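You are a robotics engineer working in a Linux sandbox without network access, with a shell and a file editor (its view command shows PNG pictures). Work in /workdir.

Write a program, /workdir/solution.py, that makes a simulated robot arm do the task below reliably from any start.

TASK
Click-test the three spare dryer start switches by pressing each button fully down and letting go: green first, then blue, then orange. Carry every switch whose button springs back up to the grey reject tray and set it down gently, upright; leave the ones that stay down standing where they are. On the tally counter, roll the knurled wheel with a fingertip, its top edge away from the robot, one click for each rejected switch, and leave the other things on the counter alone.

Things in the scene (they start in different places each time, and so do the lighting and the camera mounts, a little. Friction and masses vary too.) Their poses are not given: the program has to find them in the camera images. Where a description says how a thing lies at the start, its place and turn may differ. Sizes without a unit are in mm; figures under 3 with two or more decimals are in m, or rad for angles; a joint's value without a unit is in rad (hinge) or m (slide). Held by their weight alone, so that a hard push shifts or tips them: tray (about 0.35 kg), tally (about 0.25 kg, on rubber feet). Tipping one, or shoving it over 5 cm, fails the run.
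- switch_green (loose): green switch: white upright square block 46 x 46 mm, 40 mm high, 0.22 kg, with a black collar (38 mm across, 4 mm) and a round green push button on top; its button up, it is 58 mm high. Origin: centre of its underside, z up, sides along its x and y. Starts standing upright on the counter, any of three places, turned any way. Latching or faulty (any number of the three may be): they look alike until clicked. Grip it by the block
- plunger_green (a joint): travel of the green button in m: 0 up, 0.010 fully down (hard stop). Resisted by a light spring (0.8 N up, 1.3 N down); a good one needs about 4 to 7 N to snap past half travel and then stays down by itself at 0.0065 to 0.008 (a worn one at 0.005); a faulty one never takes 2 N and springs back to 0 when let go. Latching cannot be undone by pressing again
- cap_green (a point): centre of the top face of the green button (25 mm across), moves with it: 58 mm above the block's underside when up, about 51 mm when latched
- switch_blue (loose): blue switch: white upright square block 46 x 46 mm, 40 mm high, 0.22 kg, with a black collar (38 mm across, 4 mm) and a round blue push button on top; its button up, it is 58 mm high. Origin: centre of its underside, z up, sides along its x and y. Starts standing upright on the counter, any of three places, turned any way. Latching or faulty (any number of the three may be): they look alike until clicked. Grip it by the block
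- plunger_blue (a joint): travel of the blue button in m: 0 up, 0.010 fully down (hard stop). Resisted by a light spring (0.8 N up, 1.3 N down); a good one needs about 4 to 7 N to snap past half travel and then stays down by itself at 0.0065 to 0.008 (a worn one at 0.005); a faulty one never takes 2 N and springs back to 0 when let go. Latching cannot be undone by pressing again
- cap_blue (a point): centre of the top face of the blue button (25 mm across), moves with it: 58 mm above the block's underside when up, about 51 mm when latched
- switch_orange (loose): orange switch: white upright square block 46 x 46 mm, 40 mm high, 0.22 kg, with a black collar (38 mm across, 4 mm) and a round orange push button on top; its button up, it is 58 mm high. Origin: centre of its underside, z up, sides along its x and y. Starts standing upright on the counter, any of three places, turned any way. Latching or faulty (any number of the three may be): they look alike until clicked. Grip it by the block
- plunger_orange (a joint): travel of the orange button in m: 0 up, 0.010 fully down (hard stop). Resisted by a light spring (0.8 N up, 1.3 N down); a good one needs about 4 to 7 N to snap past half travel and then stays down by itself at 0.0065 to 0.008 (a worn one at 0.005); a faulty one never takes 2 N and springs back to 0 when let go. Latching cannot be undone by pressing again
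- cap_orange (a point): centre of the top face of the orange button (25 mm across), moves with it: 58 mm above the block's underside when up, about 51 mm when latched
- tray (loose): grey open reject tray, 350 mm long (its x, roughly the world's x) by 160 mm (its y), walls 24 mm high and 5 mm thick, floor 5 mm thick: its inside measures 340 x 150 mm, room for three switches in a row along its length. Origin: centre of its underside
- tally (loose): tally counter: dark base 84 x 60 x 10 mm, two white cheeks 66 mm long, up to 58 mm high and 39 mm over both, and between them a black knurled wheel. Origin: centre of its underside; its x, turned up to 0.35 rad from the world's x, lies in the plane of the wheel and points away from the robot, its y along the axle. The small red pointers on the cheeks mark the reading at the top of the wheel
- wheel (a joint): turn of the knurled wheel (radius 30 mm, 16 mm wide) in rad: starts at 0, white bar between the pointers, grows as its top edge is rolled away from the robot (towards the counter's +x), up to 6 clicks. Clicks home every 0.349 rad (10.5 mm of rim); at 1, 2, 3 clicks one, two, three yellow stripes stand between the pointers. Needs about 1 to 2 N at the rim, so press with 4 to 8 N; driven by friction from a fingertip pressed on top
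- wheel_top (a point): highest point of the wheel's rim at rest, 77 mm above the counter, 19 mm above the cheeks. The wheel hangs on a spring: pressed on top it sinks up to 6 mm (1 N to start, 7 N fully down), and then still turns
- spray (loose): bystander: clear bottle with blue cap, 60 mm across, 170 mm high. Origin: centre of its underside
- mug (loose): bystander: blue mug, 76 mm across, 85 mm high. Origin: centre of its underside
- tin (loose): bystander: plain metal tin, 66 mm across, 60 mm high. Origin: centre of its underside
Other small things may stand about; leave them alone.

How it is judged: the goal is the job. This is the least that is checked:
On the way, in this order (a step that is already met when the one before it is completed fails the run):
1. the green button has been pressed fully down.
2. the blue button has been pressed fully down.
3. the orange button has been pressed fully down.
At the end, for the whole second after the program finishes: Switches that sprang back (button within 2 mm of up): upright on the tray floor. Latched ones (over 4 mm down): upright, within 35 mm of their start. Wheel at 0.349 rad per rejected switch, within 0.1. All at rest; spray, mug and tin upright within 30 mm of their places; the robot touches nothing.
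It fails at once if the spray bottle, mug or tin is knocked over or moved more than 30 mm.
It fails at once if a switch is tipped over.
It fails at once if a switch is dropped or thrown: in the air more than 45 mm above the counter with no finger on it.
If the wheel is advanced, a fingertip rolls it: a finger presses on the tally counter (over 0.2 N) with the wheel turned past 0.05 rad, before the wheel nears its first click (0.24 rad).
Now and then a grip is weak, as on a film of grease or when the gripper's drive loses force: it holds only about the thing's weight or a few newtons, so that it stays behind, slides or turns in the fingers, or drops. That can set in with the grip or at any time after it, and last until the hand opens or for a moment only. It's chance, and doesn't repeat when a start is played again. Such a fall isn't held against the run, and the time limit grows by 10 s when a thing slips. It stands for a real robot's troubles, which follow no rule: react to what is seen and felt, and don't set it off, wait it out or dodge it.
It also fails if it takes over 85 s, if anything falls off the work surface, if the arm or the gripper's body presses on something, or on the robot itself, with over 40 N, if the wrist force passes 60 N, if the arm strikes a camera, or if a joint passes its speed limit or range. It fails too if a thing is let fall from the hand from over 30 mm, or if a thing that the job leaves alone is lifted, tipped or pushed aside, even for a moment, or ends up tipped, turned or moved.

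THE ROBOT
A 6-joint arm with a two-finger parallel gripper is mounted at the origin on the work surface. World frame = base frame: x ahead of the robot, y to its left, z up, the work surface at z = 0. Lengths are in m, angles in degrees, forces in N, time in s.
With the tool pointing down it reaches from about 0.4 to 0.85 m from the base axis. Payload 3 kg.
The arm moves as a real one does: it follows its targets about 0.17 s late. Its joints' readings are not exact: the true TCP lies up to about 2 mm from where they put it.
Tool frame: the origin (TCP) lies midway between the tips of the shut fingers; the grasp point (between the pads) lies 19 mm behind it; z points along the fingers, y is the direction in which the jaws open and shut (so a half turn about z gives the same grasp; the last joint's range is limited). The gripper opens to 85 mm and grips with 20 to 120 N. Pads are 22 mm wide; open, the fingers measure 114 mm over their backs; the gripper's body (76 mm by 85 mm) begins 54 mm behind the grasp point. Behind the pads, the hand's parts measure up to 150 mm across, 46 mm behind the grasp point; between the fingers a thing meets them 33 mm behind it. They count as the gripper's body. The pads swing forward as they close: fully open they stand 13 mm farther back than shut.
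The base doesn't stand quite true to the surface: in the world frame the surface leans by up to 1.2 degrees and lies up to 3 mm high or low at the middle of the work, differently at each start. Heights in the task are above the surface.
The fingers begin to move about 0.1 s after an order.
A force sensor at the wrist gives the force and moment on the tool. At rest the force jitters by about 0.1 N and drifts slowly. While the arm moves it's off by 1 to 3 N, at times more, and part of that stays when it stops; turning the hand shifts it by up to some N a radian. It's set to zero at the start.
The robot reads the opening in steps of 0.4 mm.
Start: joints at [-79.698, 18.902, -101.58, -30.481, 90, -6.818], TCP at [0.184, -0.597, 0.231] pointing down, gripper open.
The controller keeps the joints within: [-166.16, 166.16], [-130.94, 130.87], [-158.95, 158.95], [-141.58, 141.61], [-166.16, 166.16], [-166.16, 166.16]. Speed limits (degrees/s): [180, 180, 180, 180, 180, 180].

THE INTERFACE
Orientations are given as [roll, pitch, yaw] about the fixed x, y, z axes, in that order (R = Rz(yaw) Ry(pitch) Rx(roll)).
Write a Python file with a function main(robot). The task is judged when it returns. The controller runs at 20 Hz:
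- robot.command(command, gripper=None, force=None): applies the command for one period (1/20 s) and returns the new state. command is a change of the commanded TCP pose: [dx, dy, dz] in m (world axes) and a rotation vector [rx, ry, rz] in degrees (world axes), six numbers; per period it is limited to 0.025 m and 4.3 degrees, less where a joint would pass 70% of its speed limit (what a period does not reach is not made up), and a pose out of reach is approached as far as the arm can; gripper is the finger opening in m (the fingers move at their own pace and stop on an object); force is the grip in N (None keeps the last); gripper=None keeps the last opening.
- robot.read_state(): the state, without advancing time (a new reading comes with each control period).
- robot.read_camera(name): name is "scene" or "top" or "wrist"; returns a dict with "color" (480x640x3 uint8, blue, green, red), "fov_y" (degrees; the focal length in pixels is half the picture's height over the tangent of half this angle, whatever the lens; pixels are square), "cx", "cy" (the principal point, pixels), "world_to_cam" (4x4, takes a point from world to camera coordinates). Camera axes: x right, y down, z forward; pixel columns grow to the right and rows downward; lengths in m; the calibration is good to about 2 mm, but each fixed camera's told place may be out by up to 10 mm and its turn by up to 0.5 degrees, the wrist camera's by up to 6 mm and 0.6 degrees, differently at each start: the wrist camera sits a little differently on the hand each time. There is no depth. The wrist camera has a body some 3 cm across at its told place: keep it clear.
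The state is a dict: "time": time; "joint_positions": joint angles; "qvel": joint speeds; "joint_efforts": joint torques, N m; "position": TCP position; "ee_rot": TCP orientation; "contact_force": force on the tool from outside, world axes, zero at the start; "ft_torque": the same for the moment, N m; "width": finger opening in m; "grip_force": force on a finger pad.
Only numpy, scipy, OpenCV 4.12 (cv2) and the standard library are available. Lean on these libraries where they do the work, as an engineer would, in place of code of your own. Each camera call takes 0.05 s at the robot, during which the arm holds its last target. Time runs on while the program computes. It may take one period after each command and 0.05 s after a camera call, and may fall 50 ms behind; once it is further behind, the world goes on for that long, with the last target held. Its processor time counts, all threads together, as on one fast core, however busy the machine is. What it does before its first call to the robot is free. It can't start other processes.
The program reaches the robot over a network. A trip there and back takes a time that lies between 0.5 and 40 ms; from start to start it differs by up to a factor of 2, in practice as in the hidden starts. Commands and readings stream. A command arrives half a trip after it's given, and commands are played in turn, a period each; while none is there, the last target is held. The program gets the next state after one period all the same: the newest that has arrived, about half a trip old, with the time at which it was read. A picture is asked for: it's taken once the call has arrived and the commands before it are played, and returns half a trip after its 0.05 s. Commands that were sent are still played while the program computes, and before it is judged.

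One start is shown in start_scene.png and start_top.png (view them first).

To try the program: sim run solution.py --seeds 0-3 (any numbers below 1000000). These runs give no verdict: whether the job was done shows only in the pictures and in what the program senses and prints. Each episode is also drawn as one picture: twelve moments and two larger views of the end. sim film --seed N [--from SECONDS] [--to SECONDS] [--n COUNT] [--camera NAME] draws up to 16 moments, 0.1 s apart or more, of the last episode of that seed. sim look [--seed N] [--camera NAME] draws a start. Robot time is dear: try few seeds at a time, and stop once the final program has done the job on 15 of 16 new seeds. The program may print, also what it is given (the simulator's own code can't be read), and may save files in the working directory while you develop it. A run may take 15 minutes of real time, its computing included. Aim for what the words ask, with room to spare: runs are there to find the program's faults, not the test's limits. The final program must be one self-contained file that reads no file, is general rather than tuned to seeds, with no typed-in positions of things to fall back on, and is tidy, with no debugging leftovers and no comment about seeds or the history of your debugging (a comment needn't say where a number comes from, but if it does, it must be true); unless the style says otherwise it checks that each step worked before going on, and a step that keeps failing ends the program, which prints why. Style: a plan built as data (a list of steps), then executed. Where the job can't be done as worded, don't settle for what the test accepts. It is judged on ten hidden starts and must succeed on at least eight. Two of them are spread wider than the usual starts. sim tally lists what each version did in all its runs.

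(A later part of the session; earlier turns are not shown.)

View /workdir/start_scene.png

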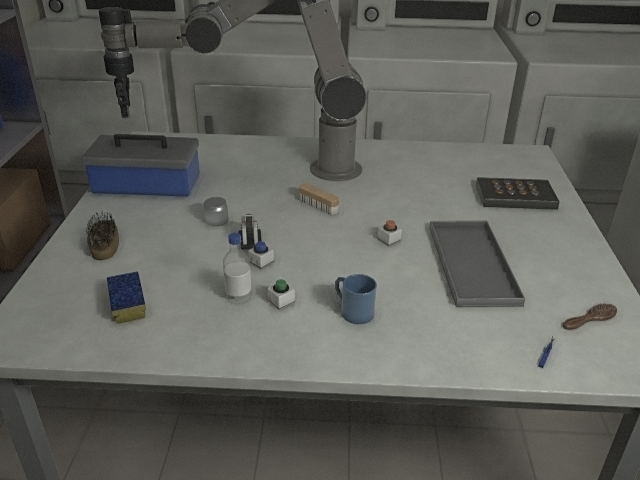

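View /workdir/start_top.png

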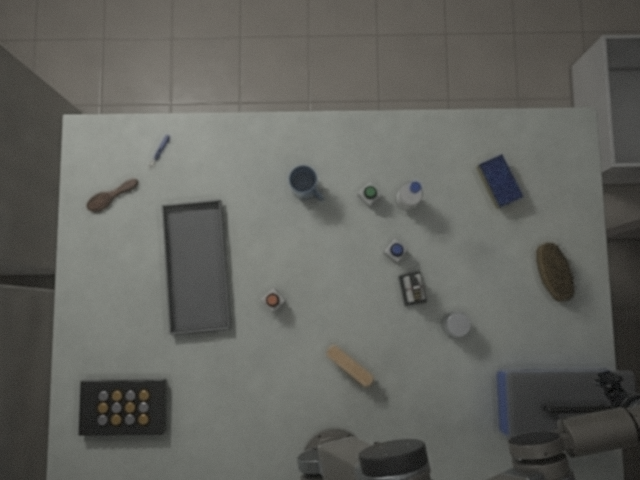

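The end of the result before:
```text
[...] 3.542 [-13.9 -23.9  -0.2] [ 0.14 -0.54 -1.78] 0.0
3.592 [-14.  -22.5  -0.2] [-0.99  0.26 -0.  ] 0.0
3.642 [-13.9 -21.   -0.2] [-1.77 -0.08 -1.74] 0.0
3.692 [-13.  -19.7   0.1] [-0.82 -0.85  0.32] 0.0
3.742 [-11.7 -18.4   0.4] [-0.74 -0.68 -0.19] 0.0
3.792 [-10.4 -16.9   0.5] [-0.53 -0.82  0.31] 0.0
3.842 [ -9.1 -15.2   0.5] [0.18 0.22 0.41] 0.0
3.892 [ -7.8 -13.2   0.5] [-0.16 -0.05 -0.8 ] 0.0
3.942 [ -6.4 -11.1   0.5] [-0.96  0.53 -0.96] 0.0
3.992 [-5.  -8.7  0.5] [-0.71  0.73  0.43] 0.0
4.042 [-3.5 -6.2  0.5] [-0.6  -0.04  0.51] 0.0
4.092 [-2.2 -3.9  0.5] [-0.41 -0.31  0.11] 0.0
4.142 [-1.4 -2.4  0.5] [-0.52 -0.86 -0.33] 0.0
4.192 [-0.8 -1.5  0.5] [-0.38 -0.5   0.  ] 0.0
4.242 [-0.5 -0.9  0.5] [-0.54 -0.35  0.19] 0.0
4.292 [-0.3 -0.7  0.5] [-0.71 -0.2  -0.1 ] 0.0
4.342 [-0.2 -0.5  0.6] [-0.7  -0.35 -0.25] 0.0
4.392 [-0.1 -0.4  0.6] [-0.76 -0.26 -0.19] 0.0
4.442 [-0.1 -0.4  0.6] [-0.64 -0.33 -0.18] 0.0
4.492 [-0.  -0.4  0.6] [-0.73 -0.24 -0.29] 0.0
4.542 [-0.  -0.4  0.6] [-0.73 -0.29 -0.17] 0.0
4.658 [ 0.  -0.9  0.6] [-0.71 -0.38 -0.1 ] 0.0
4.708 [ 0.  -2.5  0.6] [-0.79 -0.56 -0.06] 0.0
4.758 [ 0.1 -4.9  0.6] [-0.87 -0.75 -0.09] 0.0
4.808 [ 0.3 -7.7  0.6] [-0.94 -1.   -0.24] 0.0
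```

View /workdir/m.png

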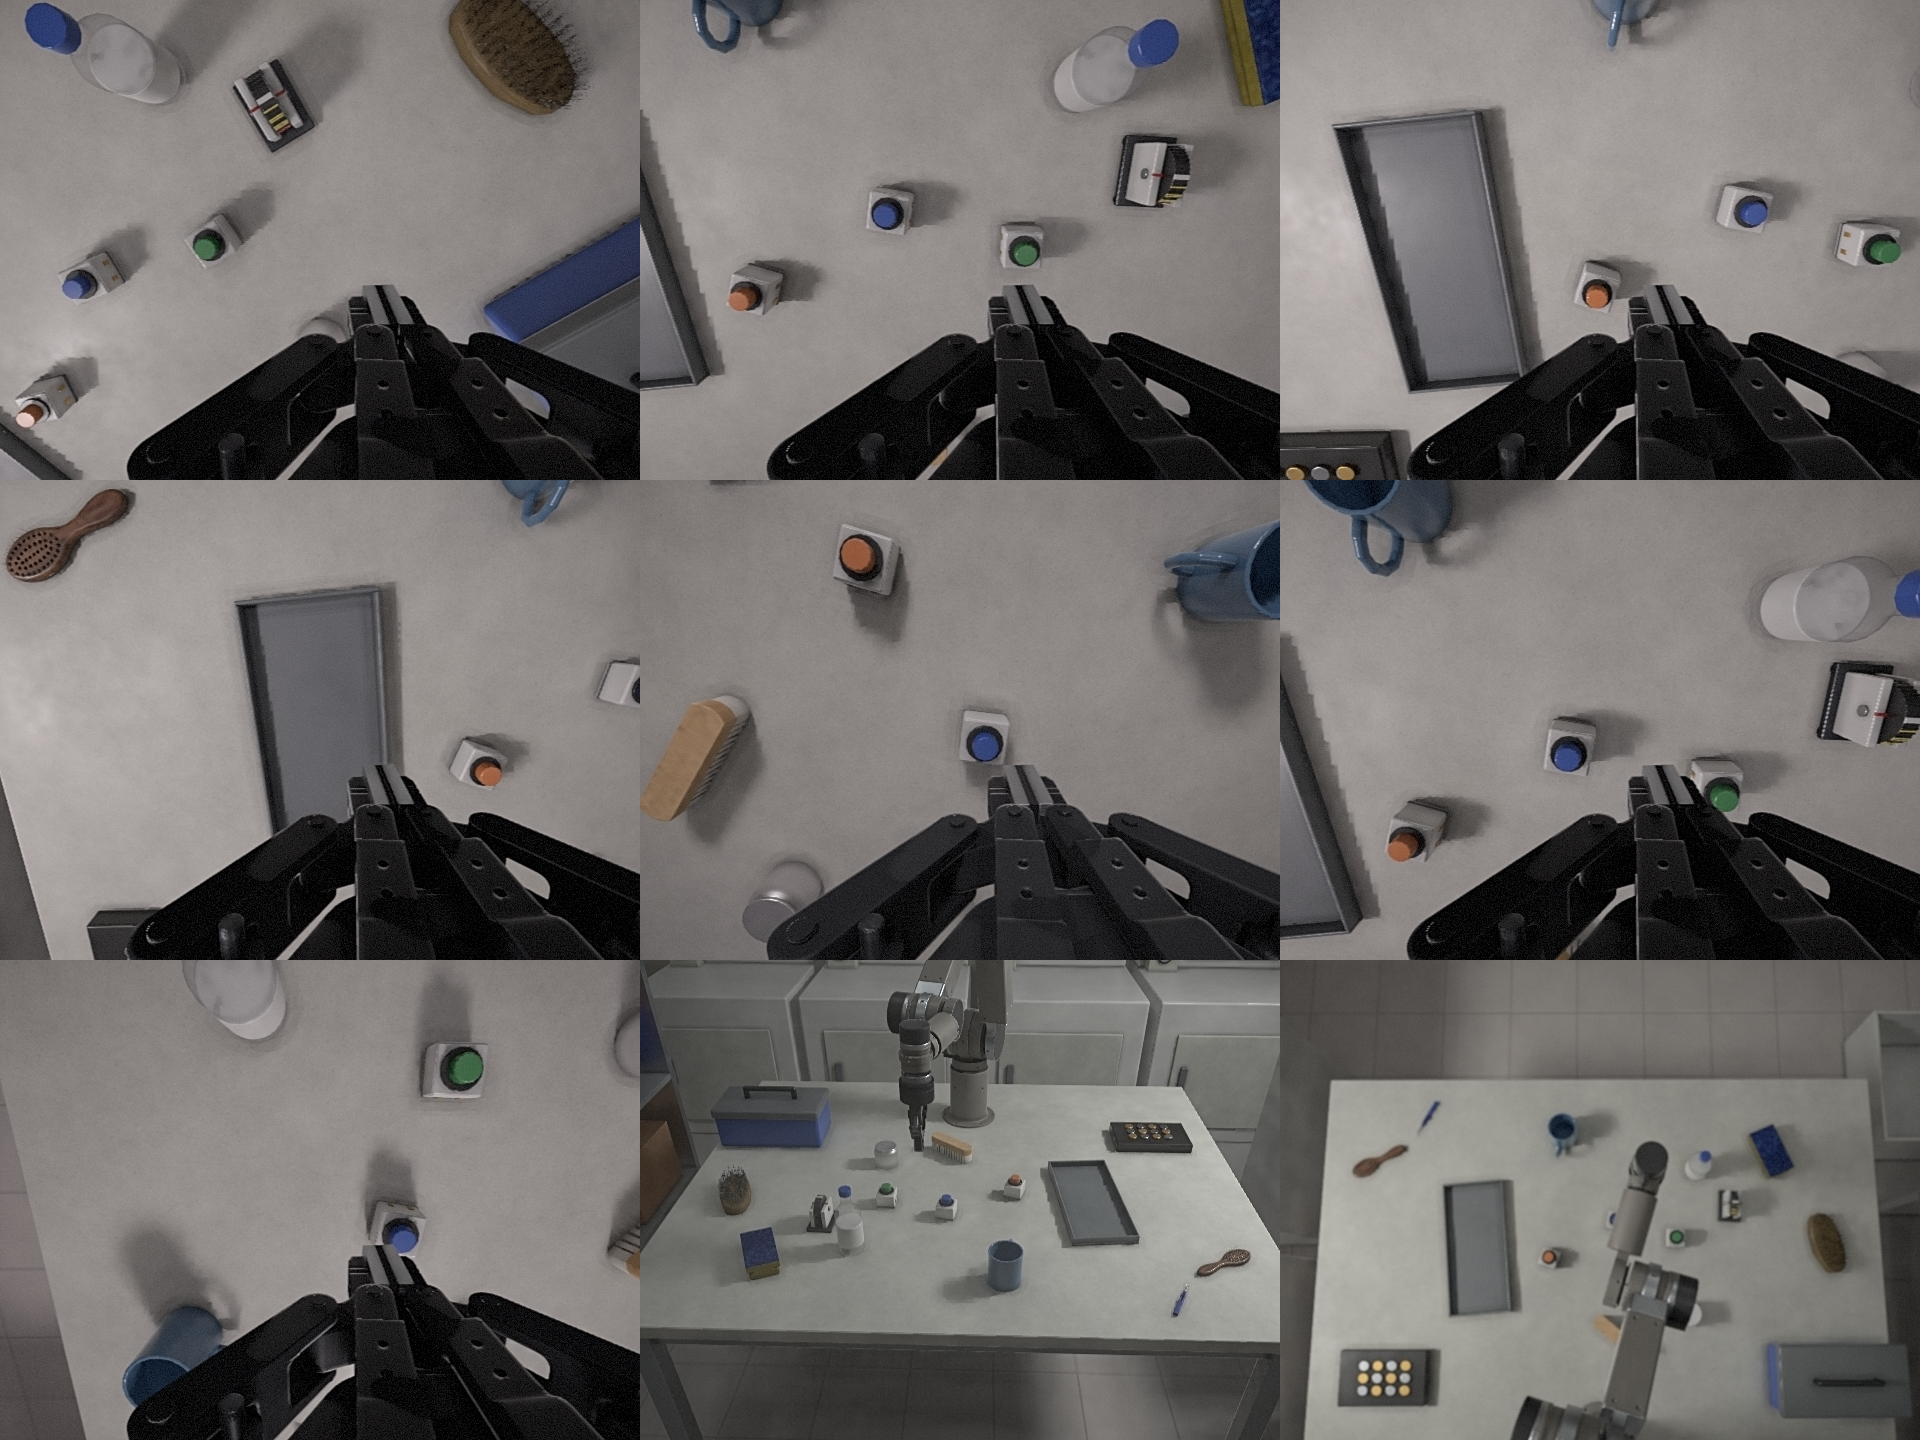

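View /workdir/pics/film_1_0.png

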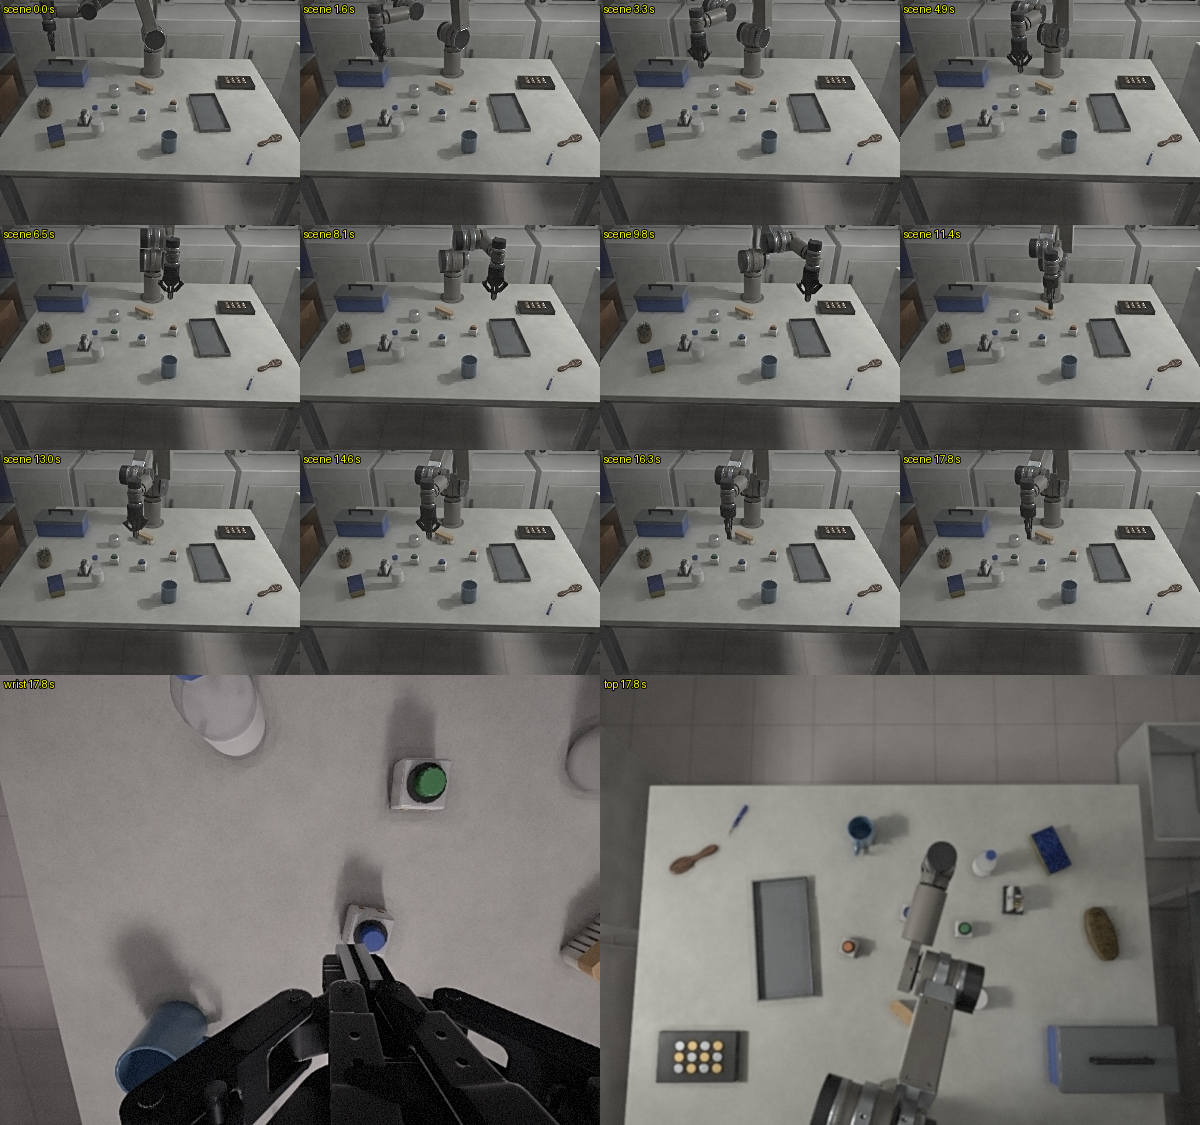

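```bash
cd /workdir; mkdir -p tops; for s in 1 2 3 4 5 6; do cp pics/look_$s.png tops/$s.png; done; for s in $(seq 7 30); do f=$(sim look --seed $s --camera top | awk '{print $2}'); mv $f tops/$s.png; done
python3 -c "
import cv2,numpy as np,pickle
I=[cv2.imread(f'tops/{i}.png')[110:400,130:530] for i in range(7,31)]
cv2.imwrite('m.png',np.vstack([np.hstack(I[k:k+4]) for k in range(0,24,4)]))
S,L=pickle.load(open('data/explore.pkl','rb'))
def c(i,x,y,r=60): return cv2.resize(S[i]['color'][y-r:y+r,x-r:x+r],(480,480),interpolation=cv2.INTER_CUBIC)
cv2.imwrite('z.png',np.vstack([np.hstack([c(3,272,105),c(4,515,172),c(7,345,262),c(7,225,80)]),np.hstack([c(3,60,400),c(9,455,110),c(0,470,260),c(0,400,300)])]))
"
```

View /workdir/m.png

View /workdir/z.png

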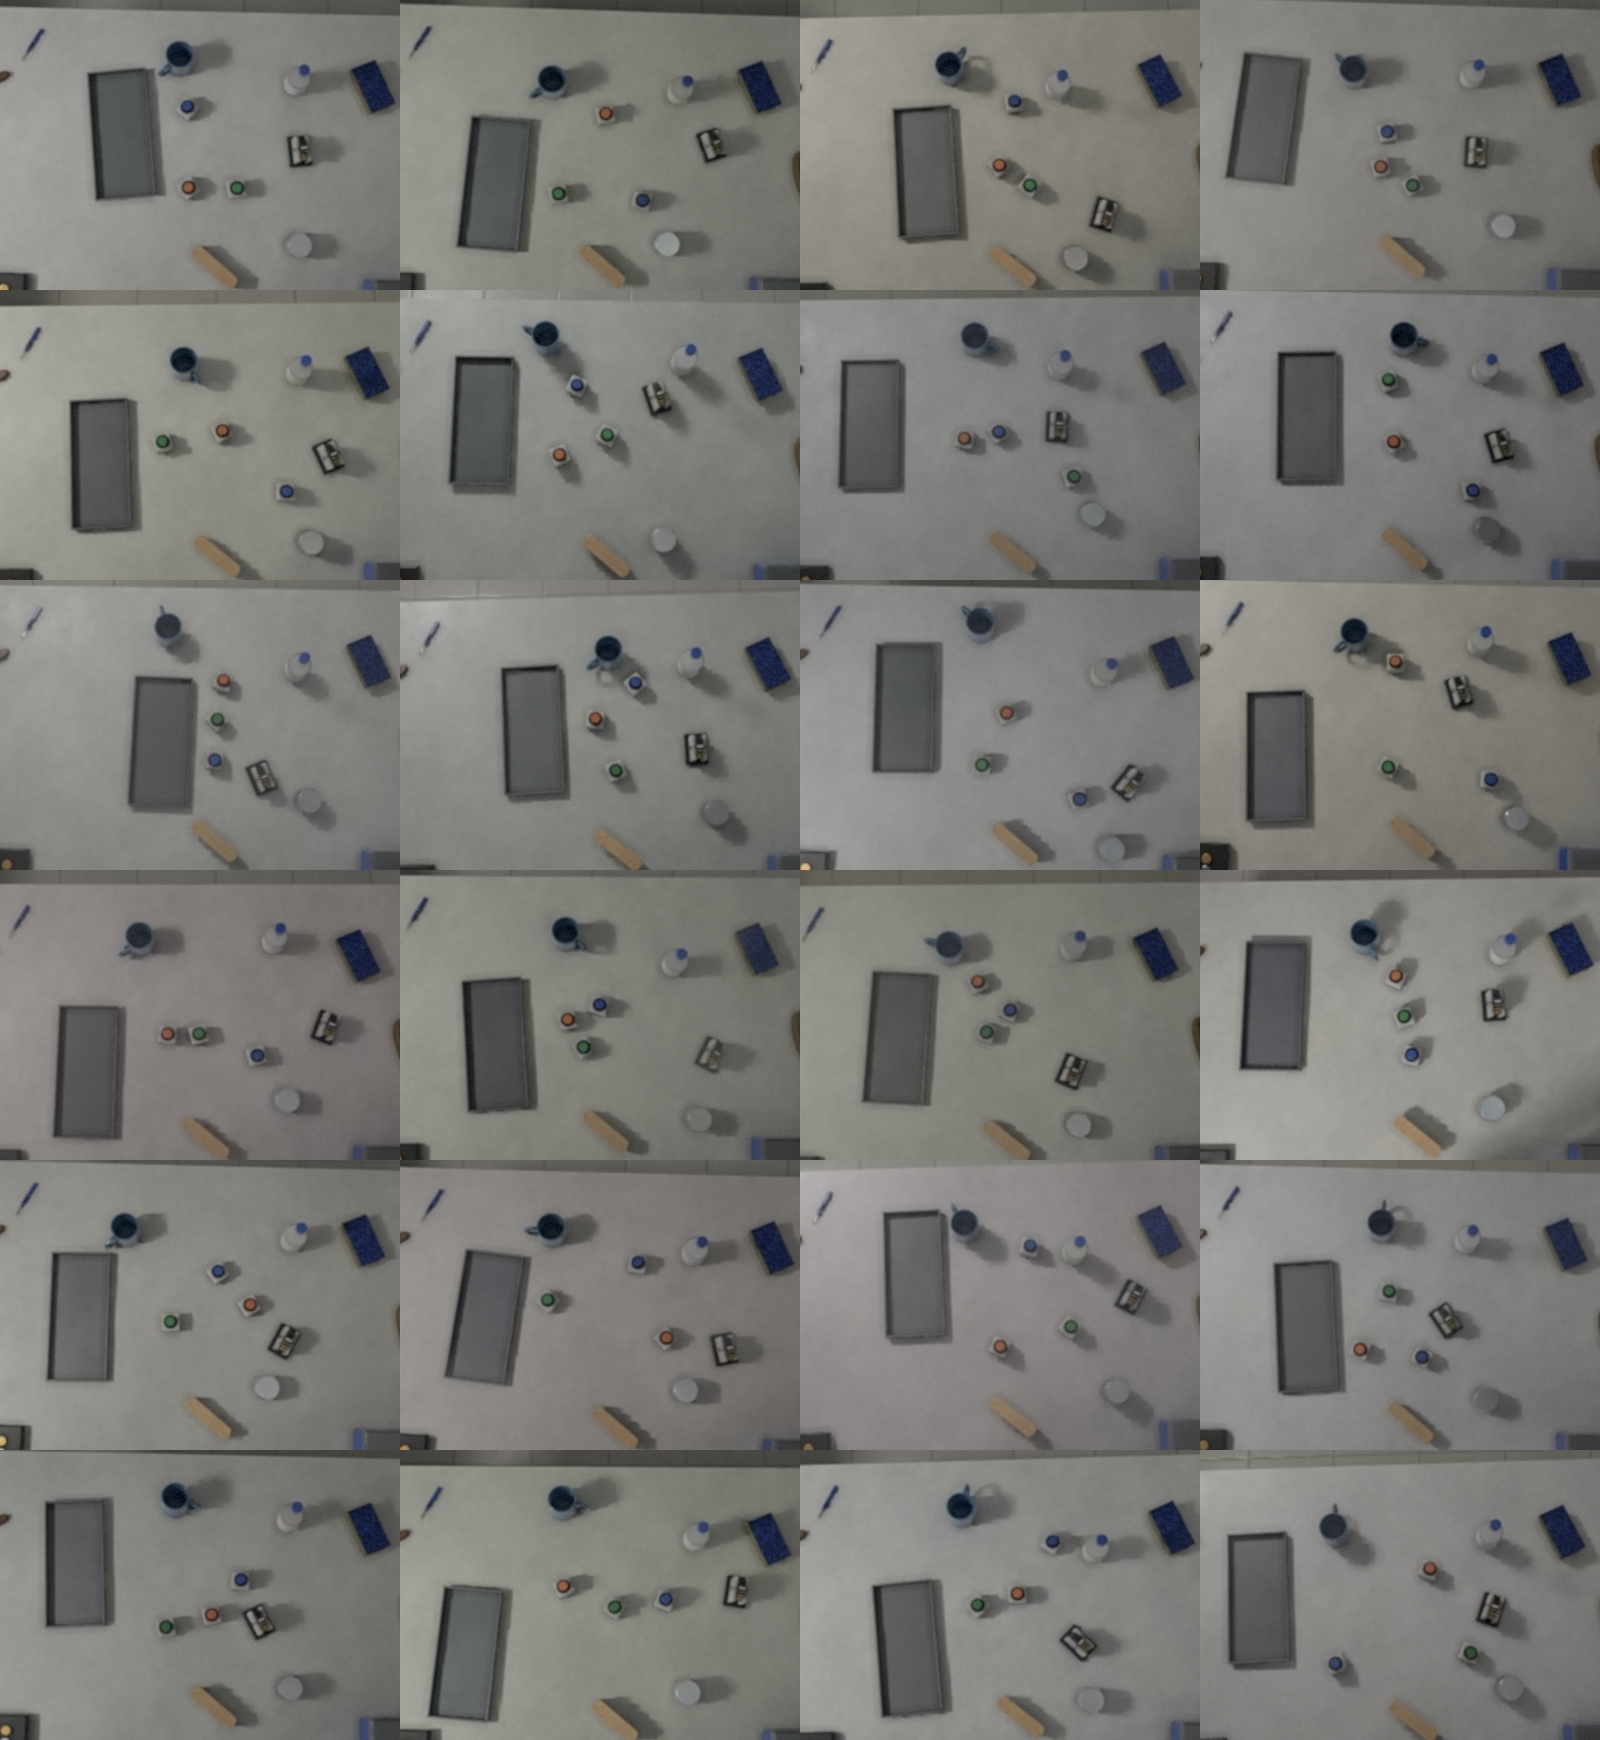

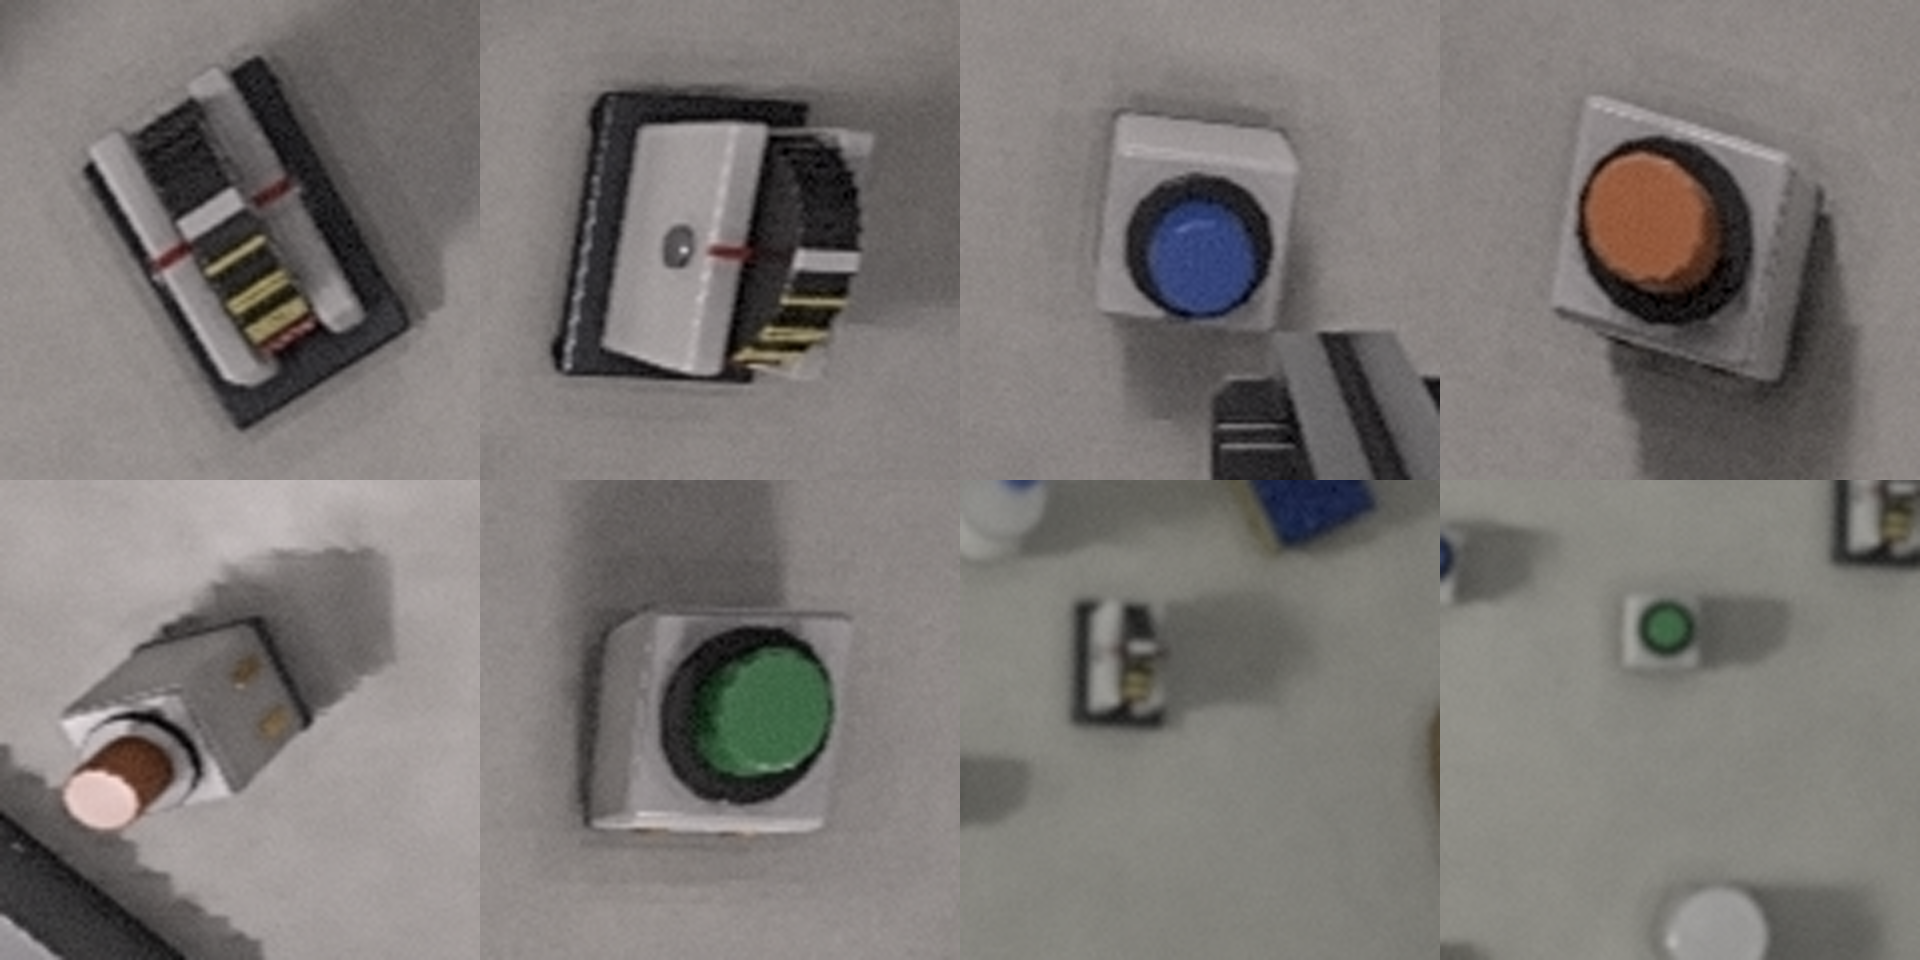

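```bash
cd /workdir; cat > p1.py <<'E'
"""Click-test three start switches, carry the faulty ones to the tray and count them on the tally.

Lengths are in m, forces in N and angles in degrees. The hand always points down, so a pose is
[x, y, z, yaw]. The overhead camera gives the layout, the wrist camera the exact places, and touch
the heights and the verdict on each button.
"""
from dataclasses import dataclass

import cv2
import numpy as np
from scipy import ndimage
from scipy.spatial.transform import Rotation

cv2.setNumThreads(1)

COLOURS = ("green", "blue", "orange")

# Sizes of the things.
BLOCK_SIDE, BLOCK_TOP, CAP_TOP, CAP_RADIUS, BUTTON_TRAVEL = 0.046, 0.040, 0.058, 0.0125, 0.010
BUTTON_MIDDLE = 0.052
TRAY_LENGTH, TRAY_WIDTH, TRAY_WALL, TRAY_FLOOR = 0.350, 0.160, 0.024, 0.005
CHEEK_TOP, WHEEL_TOP, WHEEL_RADIUS, CLICK = 0.058, 0.077, 0.030, 20.0
BOTTLE_TOP, MUG_TOP, TIN_TOP, TIN_RADIUS = 0.170, 0.085, 0.060, 0.033

# Directions of the paints in log(blue, green, red), whatever the brightness.
TINTS = {"green": (-0.35, 1.0, -0.65), "blue": (1.0, -0.25, -0.75), "orange": (-0.8, -0.2, 1.0),
         "red": (-0.5, -0.5, 1.0), "yellow": (-1.0, 0.5, 0.5)}


class StepFailed(Exception):
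    """A step did not work, and trying again did not help."""


def turn(yaw):
    """The 2 x 2 matrix of a turn about the vertical."""
    c, s = np.cos(np.radians(yaw)), np.sin(np.radians(yaw))
    return np.array([[c, -s], [s, c]])


def distance(a, b):
    return np.linalg.norm(np.asarray(a) - b, axis=-1)


# ---------------------------------------------------------------- pictures

class Picture:
    """A camera frame; `shift` is what must be added to the places it reports."""

    def __init__(self, frame, shift=(0.0, 0.0)):
        self.image = frame["color"]
        self.focal = self.image.shape[0] / 2 / np.tan(np.radians(frame["fov_y"]) / 2)
        self.centre = np.array([frame["cx"], frame["cy"]])
        self.to_camera = np.asarray(frame["world_to_cam"])
        self.shift = np.append(shift, 0.0)
        self.eye = np.linalg.inv(self.to_camera)[:3, 3] + self.shift

    def sample(self, points):
        """The log colours at a two-dimensional array of world points."""
        seen = (points - self.eye) @ self.to_camera[:3, :3].T
        pixels = (self.focal * seen[..., :2] / seen[..., 2:] + self.centre).astype(np.float32)
        colours = cv2.remap(self.image, pixels, None, cv2.INTER_LINEAR, borderMode=cv2.BORDER_REPLICATE)
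        return np.log(colours.astype(np.float32) + 12)

    def raised(self, xy, z_from, z_to):
        """Where a thing seen at xy on the level z_from is if it really lies on the level z_to."""
        return self.eye[:2] + (xy - self.eye[:2]) * (self.eye[2] - z_to) / (self.eye[2] - z_from)


class Map:
    """A picture redrawn to scale on a level plane: rows along x, columns along y."""

    def __init__(self, picture, centre, half_size, z, step):
        self.step = step
        axes = [np.arange(c - h, c + h, step) for c, h in zip(centre, np.broadcast_to(half_size, 2))]
        self.xy = np.stack(np.meshgrid(*axes, indexing="ij"), axis=-1)
        colours = picture.sample(np.dstack([self.xy, np.full(self.xy.shape[:2], z)]))
        self.colours = colours - np.median(colours[::4, ::4], axis=(0, 1))
        self.light = self.colours @ np.full(3, 1 / 3, np.float32)

    def tint(self, name):
        return self.colours @ np.float32(TINTS[name])

    def offsets(self, reach):
        """The x and y offsets of the cells of a filter kernel."""
        n = int(np.ceil(reach / self.step))
        return np.mgrid[-n:n + 1, -n:n + 1] * self.step

    def ring_mean(self, values, inner, outer):
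        radius = np.hypot(*self.offsets(outer))
        return mean_over(values, (radius >= inner) & (radius <= outer))

    def peak(self, score, allowed=True):
        """The place and value of the highest allowed score."""
        score = np.where(allowed, score, -np.inf)
        cell = np.unravel_index(np.argmax(score), score.shape)
        return self.xy[cell].copy(), score[cell]

    def away_from(self, xy, radius):
        return np.hypot(self.xy[..., 0] - xy[0], self.xy[..., 1] - xy[1]) > radius


def mean_over(values, kernel):
    return cv2.filter2D(values, -1, np.float32(kernel / kernel.sum()))


def find_buttons(plan):
    """Each button is a small spot of its colour inside a dark, colourless collar."""
    collar = plan.ring_mean(plan.light, 0.021, 0.027) - plan.ring_mean(plan.light, 0.013, 0.018)
    places = {}
    for colour in COLOURS:
        tint = plan.tint(colour)
        spot = plan.ring_mean(tint, 0, 0.009) - 2 * plan.ring_mean(np.abs(tint), 0.020, 0.030)
        places[colour], score = plan.peak(np.minimum(spot, 2 * collar), within_reach(plan.xy))
        if score < 0.08:
            raise StepFailed(f"the {colour} switch is not to be seen")
    return places


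def within_reach(xy):
    return (xy[..., 0] > 0.3) & (np.hypot(xy[..., 0], xy[..., 1]) < 0.88)


def find_tray(plan):
    """The tray is a grey rectangle of known size, darker than the counter on all four sides."""
    dx, dy = plan.offsets(0.22)
    light = np.clip(plan.light, -0.4, 0.1)
    fits = []
    for yaw in np.arange(-27, 28, 3):
        along, across = np.tensordot(turn(-yaw), [dx, dy], 1)
        outside = np.maximum(np.abs(along) - TRAY_LENGTH / 2, np.abs(across) - TRAY_WIDTH / 2)
        score = mean_over(light, (outside > 0) & (outside < 0.02)) - mean_over(light, (outside < 0) & (outside > -0.02))
        fits.append((*plan.peak(score, within_reach(plan.xy)), yaw))
    xy, score, yaw = max(fits, key=lambda fit: fit[1])
    if score < 0.08:
        raise StepFailed("the tray is not to be seen")
    return xy, yaw


def find_tally(plan, free):
    """The tally is a colourless patch crowded with thin dark parts."""
    thin_dark = cv2.morphologyEx(plan.light, cv2.MORPH_BLACKHAT, np.ones((13, 13), np.uint8))
    coloured = np.abs(plan.tint("blue"))
    return plan.peak(plan.ring_mean(thin_dark - coloured, 0, 0.045), free & within_reach(plan.xy))[0]


def find_bottle(plan, free):
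    """The bottle shows as its cap: a small blue disc."""
    blue = plan.tint("blue")
    return plan.peak(plan.ring_mean(blue, 0, 0.014) - 2 * plan.ring_mean(np.abs(blue), 0.024, 0.036), free)[0]


def find_tin(plan, free):
    """The tin shows as a round edge, lighter or darker than what lies around it."""
    smooth = cv2.GaussianBlur(plan.light, (0, 0), 0.8)
    slope_x, slope_y = np.gradient(smooth)
    score = np.zeros_like(smooth)
    for angle in np.radians(np.arange(0, 360, 15)):
        c, s = np.cos(angle), np.sin(angle)
        edge = np.abs(slope_x * c + slope_y * s) - np.abs(slope_y * c - slope_x * s)
        cells = np.round(np.array([c, s]) * (TIN_RADIUS - 0.001) / plan.step).astype(int)
        score += np.roll(np.clip(edge, -0.02, 0.02), -cells, axis=(0, 1))
    return plan.peak(score, free & within_reach(plan.xy))[0]


@dataclass
class Layout:
    """Rough places from the overhead camera. Obstacles are upright cylinders [x, y, radius, top]."""
    buttons: dict
    tray: np.ndarray
    tray_yaw: float
    tally: np.ndarray
    bystanders: np.ndarray


def read_layout(picture):
    plan = Map(picture, (0.59, 0.0), (0.37, 0.58), BUTTON_MIDDLE, 0.0025)
    coarse = Map(picture, (0.59, 0.0), (0.37, 0.70), TRAY_WALL, 0.005)
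    buttons = find_buttons(plan)
    tray, tray_yaw = find_tray(coarse)
    in_tray = np.abs((plan.xy - tray) @ turn(tray_yaw))
    free = (in_tray[..., 0] > TRAY_LENGTH / 2 + 0.025) | (in_tray[..., 1] > TRAY_WIDTH / 2 + 0.025)
    for xy in buttons.values():
        free &= plan.away_from(xy, 0.045)
    tally = find_tally(plan, free)
    free &= plan.away_from(tally, 0.06)
    cap = find_bottle(plan, free)
    free &= plan.away_from(cap, 0.035)

    # The mug with its handle, and any coloured clutter, are covered with thin cylinders.
    coloured = cv2.blur(np.abs(plan.tint("blue")), (3, 3)) > 0.22
    clutter = picture.raised(plan.xy[::3, ::3][(coloured & free)[::3, ::3]], BUTTON_MIDDLE, 0.07)
    tin = find_tin(plan, free & ~ndimage.maximum_filter(coloured, 21))
    bottle = picture.raised(cap, BUTTON_MIDDLE, BOTTLE_TOP - 0.005)
    bystanders = [[*bottle, 0.031, BOTTLE_TOP - 0.025], [*bottle, 0.018, BOTTLE_TOP],
                  [*picture.raised(tin, BUTTON_MIDDLE, TIN_TOP), TIN_RADIUS, TIN_TOP]]
    bystanders += [[*xy, 0.005, MUG_TOP] for xy in clutter]
    return Layout(buttons, tray, tray_yaw, picture.raised(tally, BUTTON_MIDDLE, 0.025), np.array(bystanders))
E
cat > t1.py <<'E'
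import pickle,time,sys,glob
from p1 import *
S,L=pickle.load(open('data/explore.pkl','rb'))
out=[]
for i in range(1,31):
    f=dict(S[0]); f['color']=cv2.imread(f'tops/{i}.png'); P=Picture(f)
    t=time.time()
    try: l=read_layout(P)
    except StepFailed as e: print(i,e); continue
    t=time.time()-t
    im=f['color'].copy()
    def px(xy,z):
        q=P.to_camera[:3,:3]@(np.append(xy,z)-P.eye); return tuple(int(round(v)) for v in P.focal*q[:2]/q[2]+P.centre)
    for c,k in zip(COLOURS,[(0,255,0),(255,0,0),(0,128,255)]): cv2.circle(im,px(l.buttons[c],.052),12,k,1)
    cv2.circle(im,px(l.tally,.025),20,(0,255,255),1)
    for b in l.bystanders: cv2.circle(im,px(b[:2],b[3]),int(b[2]/.0025)-1,(255,0,255),1)
    cv2.polylines(im,[np.array([px(l.tray+turn(l.tray_yaw)@np.array([a*.175,b*.08]),.024) for a,b in[(1,1),(1,-1),(-1,-1),(-1,1)]])],True,(0,0,255))
    out.append(im[110:400,130:530]); print(i,round(t,2),len(l.bystanders),end='; ')
while len(out)<30: out.append(out[0]*0)
cv2.imwrite('m.png',np.vstack([np.hstack(out[k:k+5]) for k in range(0,30,5)]))
E
python3 t1.py
```

View /workdir/m.png

```text
1 0.16 404; 2 0.16 434; 3 0.16 386; 4 0.15 365; 5 0.16 409; 6 0.16 317; 7 0.16 373; 8 0.16 445; 9 0.16 401; 10 0.16 412; 11 0.16 351; 12 0.17 429; 13 0.17 305; 14 0.16 439; 15 0.15 271; 16 0.15 340; 17 0.16 307; 18 0.15 398; 19 0.15 379; 20 0.15 299; 21 0.15 355; 22 0.15 365; 23 0.16 449; 24 0.15 355; 25 0.15 271; 26 0.14 331; 27 0.15 433; 28 0.15 384; 29 0.14 366; 30 0.15 312;
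```

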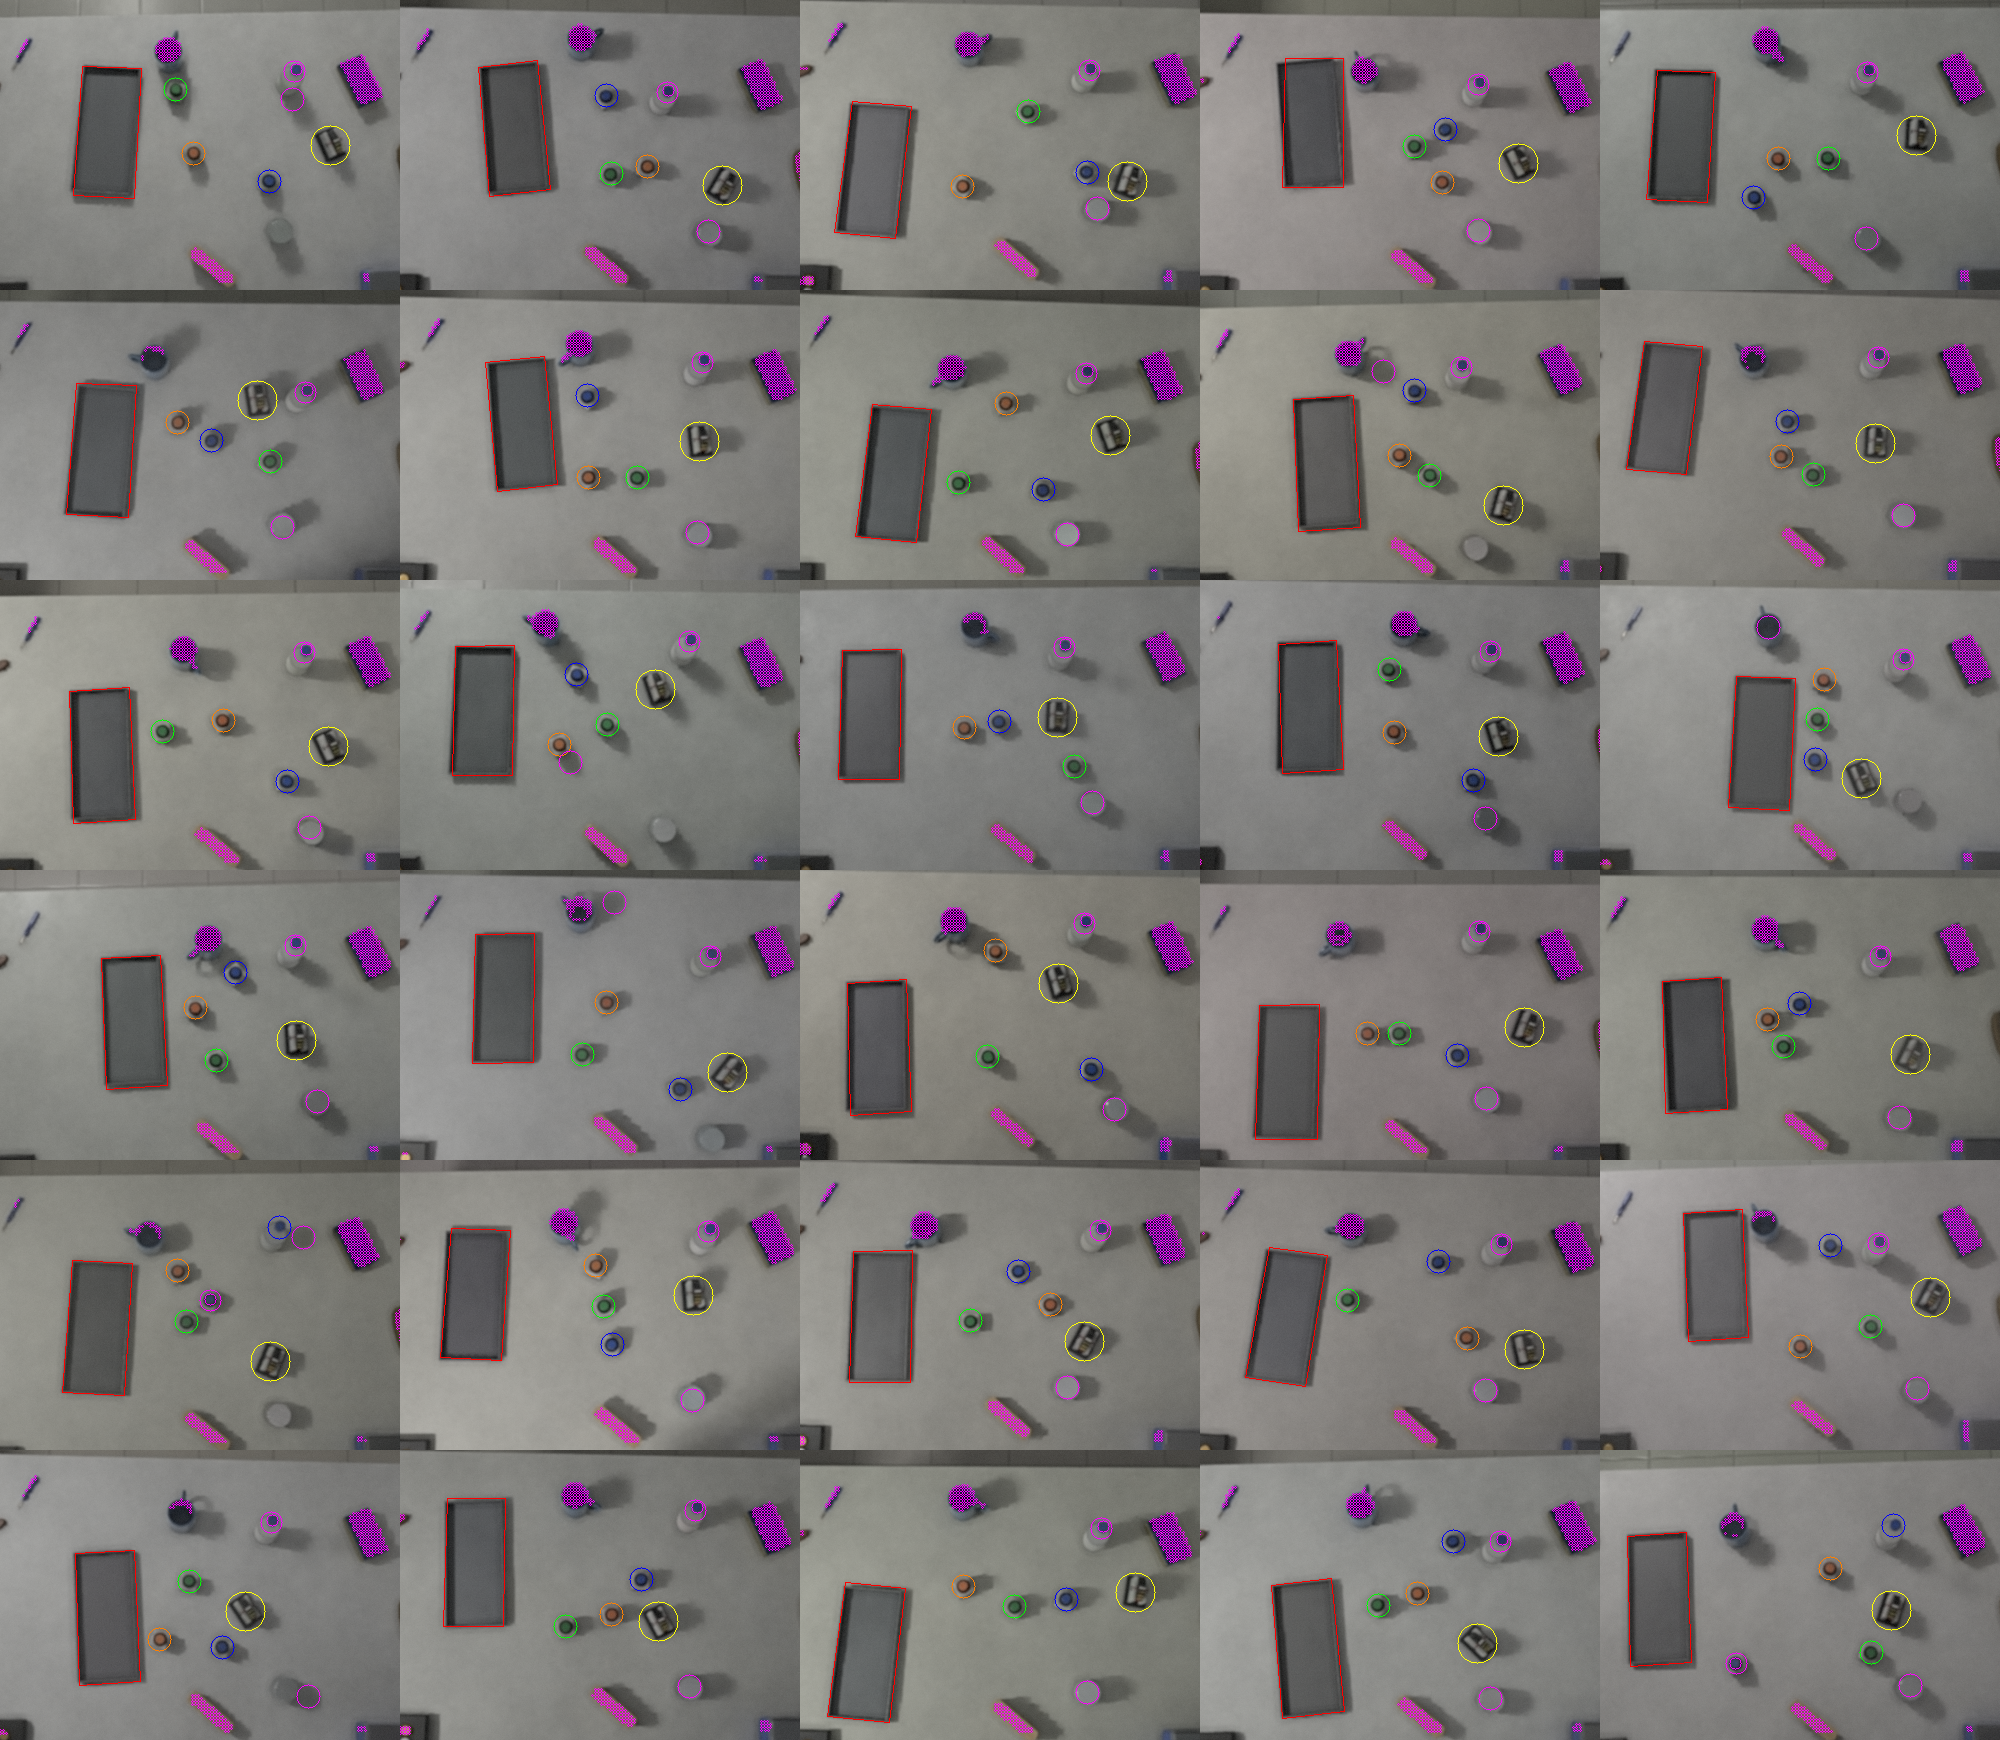

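```bash
cd /workdir; cat > t2.py <<'E'
import pickle
from p1 import *
S,L=pickle.load(open('data/explore.pkl','rb'))
out=[]
for i in [1,6,9,12,15,17,21,25,26,30]:
    f=dict(S[0]); f['color']=cv2.imread(f'tops/{i}.png'); P=Picture(f)
    m=Map(P,(0.59,0),(0.37,0.45),.052,.0025)
    out.append(np.hstack([np.clip(128+m.light*300,0,255),np.clip(128+cv2.blur(m.tint('blue'),(3,3))*600,0,255)])[::-1].astype(np.uint8))
cv2.imwrite('m.png',np.vstack([np.hstack(out[k:k+2]) for k in range(0,10,2)]))
E
python3 t2.py
```

View /workdir/m.png

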